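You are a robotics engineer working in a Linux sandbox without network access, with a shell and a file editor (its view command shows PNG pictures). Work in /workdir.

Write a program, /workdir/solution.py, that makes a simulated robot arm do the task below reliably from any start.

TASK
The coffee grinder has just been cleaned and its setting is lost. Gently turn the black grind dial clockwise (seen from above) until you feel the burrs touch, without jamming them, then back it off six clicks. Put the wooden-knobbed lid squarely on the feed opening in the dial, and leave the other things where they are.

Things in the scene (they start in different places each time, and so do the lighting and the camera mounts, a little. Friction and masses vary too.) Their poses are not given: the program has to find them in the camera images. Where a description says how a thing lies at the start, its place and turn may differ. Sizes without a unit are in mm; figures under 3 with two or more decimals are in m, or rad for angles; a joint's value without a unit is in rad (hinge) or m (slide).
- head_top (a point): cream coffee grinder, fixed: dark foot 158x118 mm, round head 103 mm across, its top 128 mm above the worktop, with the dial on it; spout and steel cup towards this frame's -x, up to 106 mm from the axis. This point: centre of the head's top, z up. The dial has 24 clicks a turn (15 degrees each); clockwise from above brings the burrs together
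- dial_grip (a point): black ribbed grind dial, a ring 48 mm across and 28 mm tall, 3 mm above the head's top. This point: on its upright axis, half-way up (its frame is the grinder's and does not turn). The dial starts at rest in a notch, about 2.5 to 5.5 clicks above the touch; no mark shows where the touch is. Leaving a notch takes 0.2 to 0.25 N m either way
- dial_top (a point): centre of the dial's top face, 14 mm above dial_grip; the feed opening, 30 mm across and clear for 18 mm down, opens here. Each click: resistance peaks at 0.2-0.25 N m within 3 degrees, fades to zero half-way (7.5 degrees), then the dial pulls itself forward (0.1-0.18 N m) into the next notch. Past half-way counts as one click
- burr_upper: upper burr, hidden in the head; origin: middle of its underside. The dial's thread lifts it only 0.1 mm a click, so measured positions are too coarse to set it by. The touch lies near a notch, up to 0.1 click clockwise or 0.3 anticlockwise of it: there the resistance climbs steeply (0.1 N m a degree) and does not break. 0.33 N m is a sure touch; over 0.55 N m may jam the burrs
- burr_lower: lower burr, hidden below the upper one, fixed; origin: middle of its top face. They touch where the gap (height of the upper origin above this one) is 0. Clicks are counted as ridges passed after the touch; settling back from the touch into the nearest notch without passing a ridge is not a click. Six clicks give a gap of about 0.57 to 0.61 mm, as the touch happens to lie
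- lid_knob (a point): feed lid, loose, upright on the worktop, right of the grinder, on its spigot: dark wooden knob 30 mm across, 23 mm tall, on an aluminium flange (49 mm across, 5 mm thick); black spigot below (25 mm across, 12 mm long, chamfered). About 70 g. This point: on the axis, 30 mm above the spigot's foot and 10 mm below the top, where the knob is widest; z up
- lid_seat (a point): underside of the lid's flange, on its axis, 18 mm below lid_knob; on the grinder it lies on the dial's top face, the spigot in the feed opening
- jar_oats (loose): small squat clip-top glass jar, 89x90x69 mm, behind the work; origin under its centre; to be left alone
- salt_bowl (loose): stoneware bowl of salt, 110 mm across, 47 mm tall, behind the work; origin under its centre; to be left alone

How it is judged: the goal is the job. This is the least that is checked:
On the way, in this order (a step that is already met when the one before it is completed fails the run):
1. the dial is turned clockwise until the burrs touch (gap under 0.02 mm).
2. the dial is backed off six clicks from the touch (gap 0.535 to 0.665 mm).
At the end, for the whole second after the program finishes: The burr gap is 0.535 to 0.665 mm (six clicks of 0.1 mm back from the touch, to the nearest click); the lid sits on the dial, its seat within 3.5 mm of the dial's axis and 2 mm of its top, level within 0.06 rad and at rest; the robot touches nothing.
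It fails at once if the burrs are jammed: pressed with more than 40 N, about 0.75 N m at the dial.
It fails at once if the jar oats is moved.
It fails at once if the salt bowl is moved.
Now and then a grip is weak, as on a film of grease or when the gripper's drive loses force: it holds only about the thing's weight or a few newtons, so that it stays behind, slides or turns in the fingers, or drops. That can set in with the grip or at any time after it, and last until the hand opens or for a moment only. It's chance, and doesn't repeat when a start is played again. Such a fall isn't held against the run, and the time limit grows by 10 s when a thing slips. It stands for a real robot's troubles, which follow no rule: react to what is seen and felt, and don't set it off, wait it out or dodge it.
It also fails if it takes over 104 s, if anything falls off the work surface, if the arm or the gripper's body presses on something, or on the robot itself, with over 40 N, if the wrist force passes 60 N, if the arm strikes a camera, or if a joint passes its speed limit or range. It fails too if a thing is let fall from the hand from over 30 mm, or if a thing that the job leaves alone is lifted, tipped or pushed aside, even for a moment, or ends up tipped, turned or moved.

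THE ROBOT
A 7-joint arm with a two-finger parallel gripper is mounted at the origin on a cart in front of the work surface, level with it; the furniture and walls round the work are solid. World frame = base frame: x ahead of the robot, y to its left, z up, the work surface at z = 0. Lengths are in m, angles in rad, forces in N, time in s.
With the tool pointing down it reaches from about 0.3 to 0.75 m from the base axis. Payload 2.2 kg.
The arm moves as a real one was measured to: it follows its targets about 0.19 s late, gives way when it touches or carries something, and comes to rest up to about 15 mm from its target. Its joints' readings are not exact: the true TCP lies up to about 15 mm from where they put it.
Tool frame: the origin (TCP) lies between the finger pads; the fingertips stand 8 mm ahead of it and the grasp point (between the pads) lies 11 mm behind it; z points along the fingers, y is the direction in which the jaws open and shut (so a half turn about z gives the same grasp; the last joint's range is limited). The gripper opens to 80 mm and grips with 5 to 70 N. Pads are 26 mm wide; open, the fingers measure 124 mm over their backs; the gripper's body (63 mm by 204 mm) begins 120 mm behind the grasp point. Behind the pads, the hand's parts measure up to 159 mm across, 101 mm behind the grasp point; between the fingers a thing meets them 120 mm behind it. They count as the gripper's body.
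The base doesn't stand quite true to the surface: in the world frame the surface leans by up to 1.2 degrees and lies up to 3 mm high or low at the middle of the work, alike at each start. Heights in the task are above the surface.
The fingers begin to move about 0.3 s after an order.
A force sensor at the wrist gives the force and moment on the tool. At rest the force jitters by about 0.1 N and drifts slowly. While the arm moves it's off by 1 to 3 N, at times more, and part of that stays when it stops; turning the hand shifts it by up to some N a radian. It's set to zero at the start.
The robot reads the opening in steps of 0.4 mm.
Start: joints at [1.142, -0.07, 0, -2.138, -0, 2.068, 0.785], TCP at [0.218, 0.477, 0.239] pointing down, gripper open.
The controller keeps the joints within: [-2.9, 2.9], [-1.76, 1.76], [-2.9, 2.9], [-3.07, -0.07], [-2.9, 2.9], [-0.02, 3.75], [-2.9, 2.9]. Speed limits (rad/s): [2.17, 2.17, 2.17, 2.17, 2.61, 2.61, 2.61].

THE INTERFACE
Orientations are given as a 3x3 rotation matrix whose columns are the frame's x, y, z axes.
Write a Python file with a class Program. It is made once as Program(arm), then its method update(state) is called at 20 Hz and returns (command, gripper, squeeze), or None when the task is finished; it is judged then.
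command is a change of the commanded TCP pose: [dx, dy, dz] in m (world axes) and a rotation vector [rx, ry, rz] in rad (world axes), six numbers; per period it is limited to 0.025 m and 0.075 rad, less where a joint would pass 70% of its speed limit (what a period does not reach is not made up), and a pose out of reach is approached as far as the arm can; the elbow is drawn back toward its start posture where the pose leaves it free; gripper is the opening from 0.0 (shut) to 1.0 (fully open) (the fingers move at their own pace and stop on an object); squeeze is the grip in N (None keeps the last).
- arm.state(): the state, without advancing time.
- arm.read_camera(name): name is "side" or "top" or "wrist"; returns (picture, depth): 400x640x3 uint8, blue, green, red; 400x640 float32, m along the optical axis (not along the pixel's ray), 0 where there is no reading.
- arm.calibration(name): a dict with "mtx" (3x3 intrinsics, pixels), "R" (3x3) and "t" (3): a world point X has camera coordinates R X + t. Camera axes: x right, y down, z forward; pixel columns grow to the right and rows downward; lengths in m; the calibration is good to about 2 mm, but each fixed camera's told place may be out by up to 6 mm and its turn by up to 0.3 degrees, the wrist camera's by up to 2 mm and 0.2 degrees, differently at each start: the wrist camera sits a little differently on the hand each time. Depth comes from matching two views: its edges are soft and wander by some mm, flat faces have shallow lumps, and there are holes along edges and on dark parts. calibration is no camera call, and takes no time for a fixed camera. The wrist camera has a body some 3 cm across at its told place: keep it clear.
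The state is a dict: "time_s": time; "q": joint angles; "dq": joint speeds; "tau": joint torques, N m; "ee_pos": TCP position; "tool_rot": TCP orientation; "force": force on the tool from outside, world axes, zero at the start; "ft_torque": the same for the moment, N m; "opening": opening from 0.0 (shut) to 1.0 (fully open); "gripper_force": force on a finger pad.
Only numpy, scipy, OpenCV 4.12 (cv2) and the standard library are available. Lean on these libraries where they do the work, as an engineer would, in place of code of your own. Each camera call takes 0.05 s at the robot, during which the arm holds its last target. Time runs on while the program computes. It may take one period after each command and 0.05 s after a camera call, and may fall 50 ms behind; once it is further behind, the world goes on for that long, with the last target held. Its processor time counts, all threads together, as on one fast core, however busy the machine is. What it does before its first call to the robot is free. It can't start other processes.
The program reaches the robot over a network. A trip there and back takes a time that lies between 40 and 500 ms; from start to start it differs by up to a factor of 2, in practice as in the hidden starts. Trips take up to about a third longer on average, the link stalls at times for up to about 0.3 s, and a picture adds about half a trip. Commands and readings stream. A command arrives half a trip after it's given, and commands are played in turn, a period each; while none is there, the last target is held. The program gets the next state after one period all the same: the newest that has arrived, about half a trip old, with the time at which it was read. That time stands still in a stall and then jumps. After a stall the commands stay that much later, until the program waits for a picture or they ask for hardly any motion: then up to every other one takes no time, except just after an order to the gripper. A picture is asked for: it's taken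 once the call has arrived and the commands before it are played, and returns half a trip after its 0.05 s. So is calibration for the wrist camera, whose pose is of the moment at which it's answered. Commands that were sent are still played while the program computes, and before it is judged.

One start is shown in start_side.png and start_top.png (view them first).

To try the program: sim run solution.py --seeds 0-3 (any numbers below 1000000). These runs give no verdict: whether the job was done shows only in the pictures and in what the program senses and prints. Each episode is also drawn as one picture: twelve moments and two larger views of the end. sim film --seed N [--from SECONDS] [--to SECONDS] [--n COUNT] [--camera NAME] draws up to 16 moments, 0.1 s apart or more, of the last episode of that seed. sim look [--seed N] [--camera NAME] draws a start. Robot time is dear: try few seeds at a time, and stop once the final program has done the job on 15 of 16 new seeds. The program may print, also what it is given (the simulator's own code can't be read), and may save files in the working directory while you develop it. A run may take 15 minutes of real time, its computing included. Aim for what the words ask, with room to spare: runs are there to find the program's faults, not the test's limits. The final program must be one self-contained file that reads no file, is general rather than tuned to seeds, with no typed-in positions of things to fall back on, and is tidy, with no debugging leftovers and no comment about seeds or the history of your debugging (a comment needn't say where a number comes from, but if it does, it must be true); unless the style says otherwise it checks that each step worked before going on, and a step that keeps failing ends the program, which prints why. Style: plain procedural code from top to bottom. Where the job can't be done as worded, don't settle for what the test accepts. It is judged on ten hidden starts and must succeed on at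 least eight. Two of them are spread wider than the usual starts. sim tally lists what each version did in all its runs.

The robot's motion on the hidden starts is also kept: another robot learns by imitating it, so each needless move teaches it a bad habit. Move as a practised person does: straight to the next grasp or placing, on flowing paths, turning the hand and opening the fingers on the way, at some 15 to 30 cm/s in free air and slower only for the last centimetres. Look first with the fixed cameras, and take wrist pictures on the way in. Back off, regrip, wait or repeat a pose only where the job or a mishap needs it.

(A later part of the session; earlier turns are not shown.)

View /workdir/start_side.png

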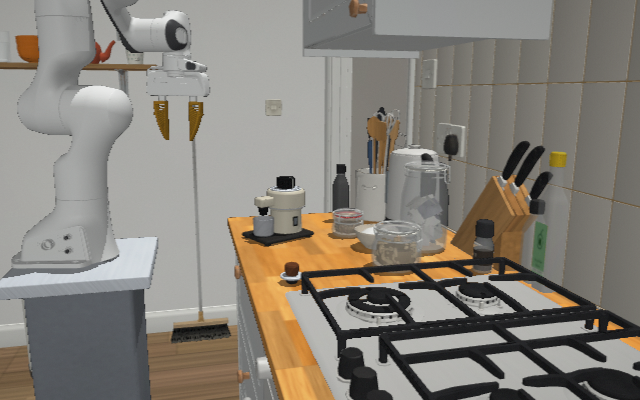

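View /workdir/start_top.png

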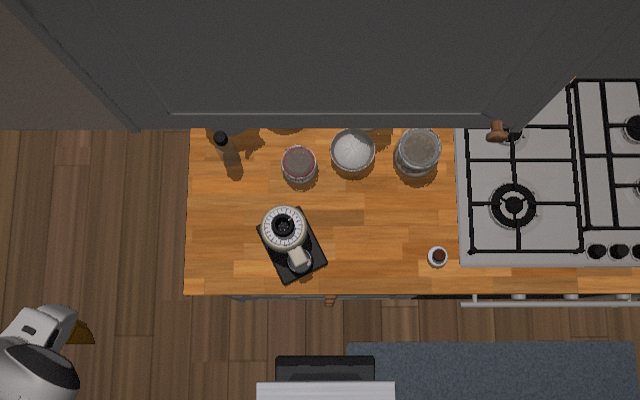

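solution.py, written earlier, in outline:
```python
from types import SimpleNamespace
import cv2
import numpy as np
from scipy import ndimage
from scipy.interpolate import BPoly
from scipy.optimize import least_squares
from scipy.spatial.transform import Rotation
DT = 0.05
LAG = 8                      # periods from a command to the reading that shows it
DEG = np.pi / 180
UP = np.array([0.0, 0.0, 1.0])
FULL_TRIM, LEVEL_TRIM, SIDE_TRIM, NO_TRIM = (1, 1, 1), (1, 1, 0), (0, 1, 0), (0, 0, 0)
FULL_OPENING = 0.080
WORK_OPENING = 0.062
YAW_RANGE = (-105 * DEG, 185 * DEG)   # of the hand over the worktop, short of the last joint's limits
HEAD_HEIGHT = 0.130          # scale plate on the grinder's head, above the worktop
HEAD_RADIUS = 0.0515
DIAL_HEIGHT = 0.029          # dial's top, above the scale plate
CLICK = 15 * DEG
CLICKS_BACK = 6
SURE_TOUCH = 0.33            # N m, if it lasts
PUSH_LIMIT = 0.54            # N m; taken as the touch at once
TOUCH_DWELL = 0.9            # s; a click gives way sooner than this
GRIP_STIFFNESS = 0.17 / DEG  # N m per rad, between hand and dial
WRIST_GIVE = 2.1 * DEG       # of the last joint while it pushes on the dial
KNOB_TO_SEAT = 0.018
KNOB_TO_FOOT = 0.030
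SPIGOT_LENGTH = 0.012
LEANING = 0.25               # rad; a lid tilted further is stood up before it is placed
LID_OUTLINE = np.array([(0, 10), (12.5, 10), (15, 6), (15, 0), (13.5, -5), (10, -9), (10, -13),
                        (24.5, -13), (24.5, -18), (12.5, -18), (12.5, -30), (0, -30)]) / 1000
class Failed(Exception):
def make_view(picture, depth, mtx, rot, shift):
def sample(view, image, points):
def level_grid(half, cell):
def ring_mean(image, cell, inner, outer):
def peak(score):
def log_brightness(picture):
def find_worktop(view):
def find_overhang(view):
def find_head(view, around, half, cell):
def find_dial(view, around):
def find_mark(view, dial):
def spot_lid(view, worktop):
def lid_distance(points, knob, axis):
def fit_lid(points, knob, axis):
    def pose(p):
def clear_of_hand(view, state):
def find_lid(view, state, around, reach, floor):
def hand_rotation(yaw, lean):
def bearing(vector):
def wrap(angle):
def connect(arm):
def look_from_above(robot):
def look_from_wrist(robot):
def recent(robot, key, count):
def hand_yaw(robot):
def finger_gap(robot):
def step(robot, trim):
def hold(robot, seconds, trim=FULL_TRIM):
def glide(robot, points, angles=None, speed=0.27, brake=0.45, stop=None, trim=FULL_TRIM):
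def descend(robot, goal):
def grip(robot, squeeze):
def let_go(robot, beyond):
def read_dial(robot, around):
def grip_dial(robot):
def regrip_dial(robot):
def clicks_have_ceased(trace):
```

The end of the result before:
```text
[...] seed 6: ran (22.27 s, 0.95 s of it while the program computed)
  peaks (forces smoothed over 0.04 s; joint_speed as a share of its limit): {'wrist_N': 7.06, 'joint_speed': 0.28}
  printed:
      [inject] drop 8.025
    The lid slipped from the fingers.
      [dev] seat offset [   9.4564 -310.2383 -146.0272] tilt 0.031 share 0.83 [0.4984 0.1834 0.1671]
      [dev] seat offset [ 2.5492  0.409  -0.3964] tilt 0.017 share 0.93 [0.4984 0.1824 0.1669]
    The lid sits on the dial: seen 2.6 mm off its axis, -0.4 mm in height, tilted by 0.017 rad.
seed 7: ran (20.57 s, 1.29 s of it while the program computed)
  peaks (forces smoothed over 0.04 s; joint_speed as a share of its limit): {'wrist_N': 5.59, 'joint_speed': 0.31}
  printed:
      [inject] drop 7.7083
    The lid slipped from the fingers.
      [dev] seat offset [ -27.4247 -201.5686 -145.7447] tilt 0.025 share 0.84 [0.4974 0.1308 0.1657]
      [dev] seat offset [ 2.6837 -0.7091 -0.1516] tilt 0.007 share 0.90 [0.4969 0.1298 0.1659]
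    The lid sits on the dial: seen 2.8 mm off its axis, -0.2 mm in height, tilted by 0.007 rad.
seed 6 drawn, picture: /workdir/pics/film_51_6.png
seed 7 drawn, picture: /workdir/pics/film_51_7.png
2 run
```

```bash
cd /workdir; python3 - <<'E'
import pickle,numpy as np
from solution import *
np.set_printoptions(suppress=True,linewidth=200,precision=2)
for f in ('data/x6_57540.pkl','data/x6_56823.pkl'):
    V,L=pickle.load(open(f,'rb'));print(f)
    for st,p,R,tr,op in L[::8]:
        if st['time_s']>11: print("%.1f"%st['time_s'],(p*1000).round(),((st['ee_pos']-p-tr)*1000).round(),(Rotation.from_matrix(st['tool_rot']@R.T).as_rotvec()/DEG).round(1),st['q'],"%.2f"%abs(st['dq']).max(),abs(st['dq']).argmax(),st['force'].round(),op)
E
```

View /workdir/pics/film_49_4.png

```text
data/x6_57540.pkl
11.1 [ 537. -230.   94.] [-8.  6. 41.] [-0.5  0.4  3.2] [-0.29  0.2  -0.11 -2.08  0.01  2.28  0.51] 0.40 1 [ 0. -2. -0.] 0.062
11.5 [ 538. -231.   90.] [-9. -2.  1.] [-0.5  1.1  1.3] [-0.3   0.28 -0.11 -2.08  0.02  2.35  0.53] 0.03 1 [ 0. -0. -1.] 0.062
12.1 [ 539. -232.   52.] [-9.  1. 37.] [-0.5  0.7  1.2] [-0.31  0.29 -0.1  -2.08  0.02  2.36  0.54] 0.15 5 [ 0. -1.  2.] 0.062
12.5 [ 539. -232.   36.] [-8.  0. 14.] [-0.6  0.9  1.3] [-0.32  0.37 -0.08 -2.08  0.02  2.44  0.54] 0.15 1 [-0. -1. -0.] 0.062
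12.9 [ 539. -232.   36.] [-6. -1.  3.] [-0.4  0.9  1.2] [-0.33  0.4  -0.07 -2.07  0.02  2.46  0.54] 0.02 2 [-0. -1.  0.] 0.0
13.3 [ 539. -232.   36.] [-5. -0.  4.] [-0.3  0.8  1.1] [-0.34  0.4  -0.06 -2.07  0.02  2.46  0.54] 0.02 0 [-0. -1.  0.] 0.0
13.7 [ 539. -232.   42.] [-5.  0. -2.] [-0.   1.6  0.1] [-0.35  0.4  -0.06 -2.07  0.02  2.46  0.54] 0.02 0 [-0. -1.  1.] 0.0
14.1 [ 539. -232.   58.] [  4.  -2. -16.] [ 0.3  7.7 -8.1] [-0.36  0.4  -0.04 -2.07  0.02  2.49  0.53] 0.30 5 [ 1. -1. -1.] 0.0
14.5 [ 536. -231.   73.] [ 14.  -6. -20.] [ -1.3  10.9 -12.2] [-0.47  0.33  0.05 -2.2   0.13  2.69  0.23] 1.30 6 [ 1. -0. -0.] 0.0
14.9 [ 524. -230.   83.] [ 17.   1. -14.] [ -2.8  11.  -12.5] [-0.74  0.26  0.3  -2.32  0.58  2.8  -0.44] 1.83 6 [-1.  1. -0.] 0.0
15.3 [ 510. -227.   84.] [ 12. -11. -11.] [-3.2  7.  -7.8] [-0.97  0.25  0.43 -2.34  0.95  2.68 -1.08] 1.08 6 [ 1. -0. -1.] 0.0
15.7 [ 505. -227.   84.] [ 7. -6. -8.] [-1.3  2.9 -2.5] [-1.02  0.25  0.43 -2.34  1.04  2.57 -1.3 ] 0.16 6 [ 2. -0.  0.] 0.0
16.1 [ 505. -227.   60.] [ 9. -7. 11.] [-1.1  2.4 -2. ] [-1.01  0.25  0.41 -2.34  1.06  2.55 -1.33] 0.11 6 [ 1. -0.  0.] 0.0
16.5 [ 505. -227.   52.] [ 1. -2.  7.] [-0.7  2.3 -1.6] [-0.98  0.26  0.38 -2.36  1.1   2.55 -1.38] 0.07 6 [ 0. -0. -0.] 0.0
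16.9 [ 505. -227.   42.] [-1.  1.  9.] [-0.4  2.2 -1.4] [-0.96  0.28  0.35 -2.36  1.13  2.55 -1.41] 0.07 6 [ 1. -0. -0.] 0.0
17.3 [ 505. -227.   32.] [-3.  4.  9.] [ 0.   2.3 -1.2] [-0.94  0.3   0.33 -2.36  1.15  2.55 -1.44] 0.07 6 [ 1.  0. -1.] 0.0
17.7 [ 505. -227.   29.] [-2.  5. 10.] [ 0.   1.9 -1.2] [-0.93  0.3   0.32 -2.36  1.17  2.55 -1.46] 0.03 0 [-4.  2.  9.] 0.062
18.1 [ 505. -227.   30.] [-5.  8.  5.] [ 0.1  2.  -1.2] [-0.91  0.31  0.31 -2.35  1.17  2.55 -1.47] 0.06 1 [1. 0. 1.] 0.062
18.5 [ 505. -227.   41.] [-2.  6. -4.] [ 2.1 -1.4 -1.3] [-0.9   0.33  0.29 -2.34  1.18  2.55 -1.47] 0.05 3 [ 1. -0.  1.] 0.062
18.9 [ 505. -227.   56.] [  5.  -0. -21.] [ 6.4 -8.1 -1. ] [-0.83  0.32  0.26 -2.32  1.05  2.61 -1.33] 0.92 6 [ 0. -1. -0.] 0.062
19.3 [ 505. -227.   72.] [  9.   3. -18.] [ 6.6 -8.7 -0.7] [-0.64  0.25  0.15 -2.32  0.58  2.64 -0.81] 1.43 6 [ 0. -0.  1.] 0.062
19.7 [ 505. -227.   85.] [  7.   7. -16.] [ 2.3 -4.6 -0.8] [-0.47  0.22  0.03 -2.27  0.13  2.55 -0.36] 0.75 6 [ 1. -0.  1.] 0.062
20.1 [ 505. -227.   89.] [ 8.  2. -7.] [-0.8 -0.7 -1.1] [-0.42  0.22 -0.   -2.21 -0.01  2.45 -0.22] 0.08 5 [ 1.  0. -0.] 0.062
20.5 [ 505. -227.   89.] [  8.  -3. -10.] [-1.1 -0.3 -1.2] [-0.41  0.22 -0.01 -2.2  -0.02  2.44 -0.21] 0.01 6 [ 0. -1. -0.] 0.062
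21.2 [ 505. -224.   92.] [  8.  -3. -10.] [-1.1 -0.2  3.3] [-0.41  0.21 -0.01 -2.2  -0.02  2.43 -0.2 ] 0.01 6 [ 0. -0. -0.] 0.062
21.6 [ 503. -216.   93.] [ 9. -7. -7.] [-1.   0.1  5.7] [-0.4   0.21 -0.01 -2.2  -0.02  2.42 -0.06] 0.68 6 [ 0. -1.  1.] 0.062
22.0 [ 503. -216.   91.] [11. -3. -4.] [-1.   0.2 -0.7] [-0.38  0.2  -0.01 -2.2  -0.02  2.41  0.07] 0.05 6 [ 0. -1. -0.] 0.062
22.6 [ 504. -216.   53.] [ 8. -2. 32.] [-0.8  0.7 -1.1] [-0.38  0.2  -0.01 -2.21 -0.02  2.41  0.07] 0.08 3 [ 0. -1.  1.] 0.062
22.9 [ 504. -216.   38.] [-4.  4. 13.] [-0.4  1.6 -1.2] [-0.38  0.26 -0.01 -2.23 -0.02  2.47  0.07] 0.17 1 [ 0. -1. -0.] 0.062
23.4 [ 504. -216.   37.] [-6.  5.  2.] [-0.4  1.6 -1.1] [-0.38  0.29 -0.01 -2.23 -0.02  2.5   0.07] 0.05 3 [ 0. -1. -0.] 0.0
23.8 [ 504. -216.   37.] [-2.  4.  3.] [-0.4  1.5 -1.1] [-0.38  0.3  -0.01 -2.22 -0.02  2.5   0.07] 0.02 1 [-0. -1. -0.] 0.0
24.1 [ 504. -216.   79.] [ -2.   2. -40.] [-0.5  1.5 -1.1] [-0.38  0.3  -0.02 -2.21 -0.02  2.5   0.07] 0.01 3 [-0. -0. -1.] 0.0
24.6 [ 506. -197.  184.] [   5.  -22. -101.] [-0.7  1.  -1.2] [-0.38  0.24 -0.02 -2.18 -0.02  2.4   0.07] 0.62 5 [ 0. -0. -2.] 0.0
24.9 [ 518. -111.  240.] [ -2. -78. -45.] [-0.8  0.7 -1.1] [-0.35  0.05  0.01 -2.11 -0.02  2.15  0.12] 0.48 5 [-1. -1.  1.] 0.0
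25.4 [533.  -4. 241.] [ -4. -87.  -4.] [-1.2  0.4 -0.7] [-0.26 -0.03  0.1  -2.09 -0.02  2.06  0.3 ] 0.50 6 [ 1.  1. -2.] 0.0
25.8 [543.  62. 222.] [ -5. -48.  14.] [-1.4  0.5 -0.6] [-0.14 -0.02  0.18 -2.09 -0.02  2.06  0.49] 0.42 6 [ 0.  0. -0.] 0.0
26.1 [543.  65. 215.] [-6. -1.  2.] [-1.1  1.9 -0.8] [-0.07  0.03  0.2  -2.08 -0.02  2.07  0.59] 0.18 5 [-2.  0. -5.] 0.0
26.8 [541.  62. 204.] [-3.  1. 11.] [-1.   1.6 -0.9] [-0.05  0.03  0.18 -2.08 -0.02  2.07  0.59] 0.03 2 [ 0. -1. -1.] 0.0
27.2 [541.  62. 196.] [-2.  2. 12.] [-1.   1.4 -1.1] [-0.03  0.03  0.16 -2.09 -0.02  2.1   0.59] 0.07 5 [ 1. -0. -1.] 0.0
27.6 [541.  62. 184.] [-2.  0. 17.] [-0.9  1.3 -1.2] [-0.02  0.04  0.14 -2.1  -0.02  2.12  0.59] 0.08 5 [-0. -1. -1.] 0.0
28.0 [541.  62. 175.] [-2.  1. 15.] [-0.8  1.2 -1.1] [ 0.    0.05  0.12 -2.12 -0.02  2.15  0.59] 0.09 5 [-0.  0. -0.] 0.0
28.4 [541.  62. 181.] [-1.  1.  5.] [-0.8  1.1 -1.2] [ 0.02  0.06  0.11 -2.12 -0.02  2.16  0.59] 0.03 0 [-1.  0.  8.] 0.062
28.8 [541.  62. 203.] [ -1.   1. -17.] [-0.9  1.1 -1.2] [ 0.03  0.06  0.09 -2.12 -0.02  2.16  0.59] 0.03 2 [ 0. -1. -0.] 0.062
29.2 [541.  62. 226.] [ -2.   0. -30.] [-1.   1.2 -1.2] [ 0.04  0.05  0.08 -2.11 -0.02  2.13  0.59] 0.22 5 [-0. -1. -0.] 0.062
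data/x6_56823.pkl
11.4 [ 451. -148.  103.] [ 2. 11. 43.] [ 0.2  0.3 11.7] [-0.24 -0.09 -0.04 -2.42 -0.    2.32  1.38] 0.72 6 [ 1.  3. -0.] 0.062
11.8 [ 451. -149.   87.] [-1.  2. 14.] [0.1 0.7 2.2] [-0.27 -0.   -0.04 -2.45 -0.    2.44  1.54] 0.18 5 [ 2.  2. -0.] 0.062
12.4 [ 451. -155.   74.] [ 0.  6. 16.] [0.1 0.9 1. ] [-0.27  0.03 -0.04 -2.45 -0.    2.46  1.56] 0.00 4 [ 2.  3. -0.] 0.062
12.8 [ 451. -156.   39.] [ 1. -0. 33.] [-0.2  0.4  0.3] [-0.28  0.06 -0.04 -2.46 -0.    2.52  1.56] 0.29 5 [1. 2. 0.] 0.062
13.2 [ 451. -156.   32.] [-4.  0.  6.] [-0.2  0.8  0.3] [-0.29  0.14 -0.04 -2.47 -0.    2.6   1.56] 0.11 1 [ 2.  3. -0.] 0.0
13.7 [ 451. -156.   32.] [-6. -0.  3.] [-0.2  0.9  0.2] [-0.29  0.15 -0.04 -2.47 -0.    2.61  1.56] 0.01 2 [2. 3. 0.] 0.0
14.0 [ 451. -156.   33.] [-5.  0.  3.] [-0.2  0.8  0.3] [-0.29  0.15 -0.04 -2.47 -0.    2.61  1.56] 0.01 0 [1. 3. 1.] 0.0
14.4 [ 451. -156.   40.] [-5.  1. -5.] [ 1.1  1.5 -3.4] [-0.29  0.15 -0.03 -2.47 -0.    2.61  1.56] 0.01 0 [1. 3. 1.] 0.0
14.8 [ 451. -156.   52.] [  2.   0. -14.] [  4.2   3.9 -12.7] [-0.3   0.15 -0.03 -2.47 -0.04  2.64  1.51] 0.24 6 [ 2.  2. -1.] 0.0
15.2 [ 450. -155.   63.] [  9.  -5. -16.] [  4.3   6.4 -18.1] [-0.3   0.1  -0.02 -2.55 -0.15  2.77  1.36] 0.58 6 [ 2.  2. -1.] 0.0
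15.7 [ 447. -151.   73.] [ 10.  -3. -16.] [  2.3   8.3 -20.2] [-0.31  0.03 -0.02 -2.71 -0.08  3.01  0.93] 1.72 6 [ 0.  3. -1.] 0.0
16.1 [ 441. -144.   78.] [ 11. -12. -15.] [  0.5  13.  -29.5] [-0.23  0.   -0.02 -2.74  0.55  3.08  0.2 ] 1.81 6 [-1.  2. -2.] 0.0
16.4 [ 433. -136.   80.] [  9. -21. -16.] [ -2.9  15.1 -33.2] [-0.17 -0.01 -0.05 -2.72  1.13  3.04 -0.5 ] 1.74 6 [-0.  2. -1.] 0.0
16.9 [ 428. -131.   80.] [  9. -17. -15.] [ -2.   12.9 -24.4] [-0.19 -0.03 -0.11 -2.71  1.31  2.88 -0.93] 0.44 6 [-1.  1. -1.] 0.0
17.2 [ 428. -130.   68.] [ 15. -19.  -4.] [ -1.7  11.8 -21.9] [-0.2  -0.04 -0.11 -2.71  1.33  2.85 -1.  ] 0.04 6 [-0.  1. -1.] 0.0
17.6 [ 428. -130.   53.] [ 10. -13.   4.] [ -1.3  11.1 -21.8] [-0.2  -0.03 -0.1  -2.72  1.45  2.85 -1.11] 0.41 4 [-0.  1. -1.] 0.0
18.1 [ 428. -130.   43.] [  4. -10.   2.] [ -1.3  11.4 -21.6] [-0.21 -0.01 -0.09 -2.72  1.52  2.85 -1.18] 0.16 6 [-0.  1. -1.] 0.0
18.4 [ 428. -130.   33.] [  3. -10.   3.] [ -1.4  11.3 -21.6] [-0.22  0.02 -0.08 -2.7   1.58  2.85 -1.24] 0.16 4 [-2.  2.  6.] 0.0
18.9 [ 428. -130.   33.] [ 5. -9.  3.] [ -1.2  10.5 -21.7] [-0.23  0.03 -0.07 -2.7   1.62  2.85 -1.29] 0.02 6 [-4.  2.  7.] 0.062
19.2 [ 428. -130.   35.] [ 4. -8. -6.] [ -1.2  11.1 -21.5] [-0.24  0.05 -0.06 -2.69  1.63  2.85 -1.29] 0.05 1 [-0.  2. -1.] 0.062
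19.6 [ 428. -130.   48.] [  7. -10. -21.] [  1.3   5.1 -21.5] [-0.24  0.06 -0.06 -2.68  1.61  2.85 -1.29] 0.32 4 [-0.  2. -1.] 0.062
20.1 [ 428. -130.   64.] [ 16. -16. -26.] [  2.6  -2.4 -21.3] [-0.23  0.03 -0.02 -2.69  1.15  2.93 -0.81] 1.76 4 [ 1.  1. -0.] 0.062
20.4 [ 428. -130.   80.] [ 24.  -9. -30.] [  1.8  -9.5 -20.7] [-0.26 -0.01 -0.   -2.73  0.42  2.94 -0.13] 1.83 4 [0. 1. 0.] 0.062
20.9 [ 428. -130.   91.] [ 14.  -0. -29.] [ -3.1  -6.1 -20.2] [-0.33 -0.05  0.06 -2.68 -0.1   2.74  0.35] 0.53 4 [-0.  1.  0.] 0.062
21.2 [ 428. -130.   93.] [ 20.  -7. -24.] [ -5.2  -4.4 -20.3] [-0.34 -0.05  0.07 -2.63 -0.17  2.66  0.41] 0.04 5 [-0.  1.  0.] 0.062
21.6 [ 427. -130.   93.] [ 19.  -9. -23.] [ -5.4  -4.2 -20.3] [-0.34 -0.07  0.07 -2.63 -0.17  2.64  0.41] 0.04 1 [-0.  2.  0.] 0.062
22.3 [ 422. -126.   90.] [ 23. -15. -17.] [ -5.7  -3.8 -16.7] [-0.34 -0.08  0.07 -2.63 -0.17  2.63  0.43] 0.32 6 [ 0.  1. -0.] 0.062
23.0 [ 422. -126.   81.] [ 19. -12. -12.] [ -5.7  -3.5 -20.4] [-0.33 -0.08  0.07 -2.64 -0.18  2.62  0.51] 0.00 0 [ 0.  2. -0.] 0.062
23.4 [ 422. -125.   44.] [ 11. -12.  19.] [ -6.2  -2.9 -20.5] [-0.33 -0.07  0.07 -2.65 -0.2   2.63  0.54] 0.19 5 [-0.  1. -0.] 0.062
23.8 [ 422. -125.   35.] [ 3. -6. -6.] [ -6.3  -2.5 -20.4] [-0.33  0.02  0.07 -2.66 -0.26  2.72  0.6 ] 0.17 1 [ 0.  2. -0.] 0.0
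24.2 [ 422. -125.   35.] [  5.  -9. -15.] [ -6.2  -2.4 -20.6] [-0.33  0.05  0.06 -2.65 -0.27  2.74  0.6 ] 0.04 3 [ 0.  1. -0.] 0.0
24.6 [ 422. -125.   39.] [  9. -10. -18.] [ -6.3  -2.8 -20.5] [-0.32  0.05  0.05 -2.64 -0.28  2.74  0.6 ] 0.02 2 [-0.  2. -1.] 0.0
25.0 [ 423. -124.  116.] [ 11. -13. -91.] [ -6.4  -3.1 -20.5] [-0.31  0.05  0.05 -2.64 -0.27  2.73  0.6 ] 0.18 5 [-1.  1. -2.] 0.0
25.4 [435. -98. 218.] [   3.  -35. -102.] [ -7.3  -2.8 -21.2] [-0.28 -0.14  0.05 -2.57 -0.19  2.48  0.55] 0.77 5 [ 1.  1. -1.] 0.0
25.8 [476.  -9. 238.] [-21. -89. -25.] [ -7.3  -3.8 -20.4] [-0.23 -0.28  0.08 -2.45 -0.13  2.23  0.54] 0.37 5 [-2.  0.  1.] 0.0
26.2 [492.  26. 213.] [ -4. -34.   9.] [ -7.   -4.4 -19.6] [-0.14 -0.21  0.18 -2.35 -0.12  2.19  0.71] 0.34 6 [ 1.  3. -0.] 0.0
26.6 [492.  26. 212.] [  4. -13. -17.] [ -6.6  -2.1 -20.1] [-0.11 -0.12  0.19 -2.31 -0.12  2.2   0.77] 0.06 1 [-0.  1. -1.] 0.0
27.1 [493.  25. 198.] [  4. -14.  -4.] [ -6.4  -2.2 -20.3] [-0.09 -0.11  0.18 -2.31 -0.12  2.2   0.78] 0.05 0 [-0.  2. -0.] 0.0
27.6 [493.  25. 197.] [  7. -14.  -6.] [ -6.4  -2.3 -20.5] [-0.07 -0.1   0.16 -2.31 -0.13  2.21  0.79] 0.05 0 [-2.  1.  6.] 0.0
28.0 [493.  25. 200.] [  7. -16.  -9.] [ -6.5  -2.3 -20.5] [-0.05 -0.1   0.15 -2.31 -0.13  2.21  0.79] 0.04 0 [-2. -0.  4.] 0.0
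28.4 [493.  25. 200.] [  7. -15.  -9.] [ -6.5  -2.4 -20.5] [-0.03 -0.1   0.13 -2.31 -0.13  2.21  0.8 ] 0.05 0 [-0. -0.  2.] 0.0
28.8 [493.  25. 200.] [  7. -13.  -9.] [ -6.4  -2.3 -20.5] [-0.01 -0.1   0.12 -2.31 -0.13  2.21  0.8 ] 0.03 2 [-1. -0.  3.] 0.0
29.2 [493.  25. 202.] [  8. -13. -11.] [ -6.3  -2.3 -20.5] [-0.   -0.1   0.11 -2.31 -0.13  2.21  0.8 ] 0.03 0 [-1. -0.  3.] 0.0
29.6 [493.  25. 202.] [  8. -14. -11.] [ -6.3  -2.3 -20.5] [ 0.01 -0.1   0.09 -2.31 -0.13  2.21  0.8 ] 0.02 0 [-1. -0.  2.] 0.0
30.0 [493.  25. 199.] [  8. -14.  -8.] [ -6.3  -2.4 -20.5] [ 0.02 -0.1   0.09 -2.31 -0.14  2.21  0.8 ] 0.02 0 [-1. -0.  2.] 0.0
30.4 [493.  25. 200.] [  9. -14.  -9.] [ -6.4  -2.4 -20.5] [ 0.03 -0.1   0.08 -2.31 -0.14  2.21  0.81] 0.02 0 [-1. -0.  3.] 0.0
30.8 [493.  25. 201.] [ 11. -14. -10.] [ -6.4  -2.4 -20.5] [ 0.03 -0.1   0.07 -2.31 -0.14  2.21  0.81] 0.02 2 [-1. -1.  2.] 0.0
31.2 [493.  25. 201.] [ 12. -14. -11.] [ -6.4  -2.4 -20.5] [ 0.04 -0.1   0.07 -2.31 -0.14  2.21  0.81] 0.01 0 [-1. -1.  2.] 0.0
31.6 [493.  25. 201.] [ 12. -14. -10.] [ -6.4  -2.4 -20.5] [ 0.05 -0.1   0.06 -2.31 -0.14  2.21  0.81] 0.01 0 [-1. -1.  2.] 0.0
32.0 [493.  25. 211.] [ 14. -14. -23.] [ -6.4  -2.4 -20.5] [ 0.05 -0.1   0.06 -2.31 -0.14  2.21  0.81] 0.01 0 [-1. -1.  2.] 0.0
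32.4 [493.  25. 212.] [ 15.  -9. -21.] [ -6.3  -2.7 -20.1] [ 0.06 -0.11  0.05 -2.31 -0.14  2.21  0.81] 0.03 0 [ 0.  2. -1.] 0.0
33.0 [493.  24. 198.] [15. -7. -6.] [ -6.3  -2.8 -20.4] [ 0.06 -0.11  0.05 -2.31 -0.14  2.21  0.81] 0.02 2 [-0.  1. -1.] 0.0
33.4 [493.  24. 188.] [ 8. -9. -4.] [ -6.4  -2.2 -20.5] [ 0.06 -0.11  0.04 -2.33 -0.14  2.22  0.81] 0.03 5 [-0.  3.  1.] 0.0
33.8 [493.  24. 182.] [ 8. -8. -3.] [ -6.3  -2.2 -20.5] [ 0.06 -0.1   0.04 -2.33 -0.14  2.24  0.81] 0.00 5 [-2.  3.  6.] 0.062
34.2 [493.  24. 186.] [  9. -11.  -9.] [ -6.4  -2.4 -20.5] [ 0.06 -0.1   0.04 -2.33 -0.15  2.24  0.81] 0.07 2 [-2. -2.  9.] 0.062
34.6 [493.  24. 226.] [ 12. -20. -45.] [ -6.9  -2.9 -20.8] [ 0.07 -0.1   0.02 -2.33 -0.16  2.24  0.81] 0.05 0 [ 0.  1. -0.] 0.062
```

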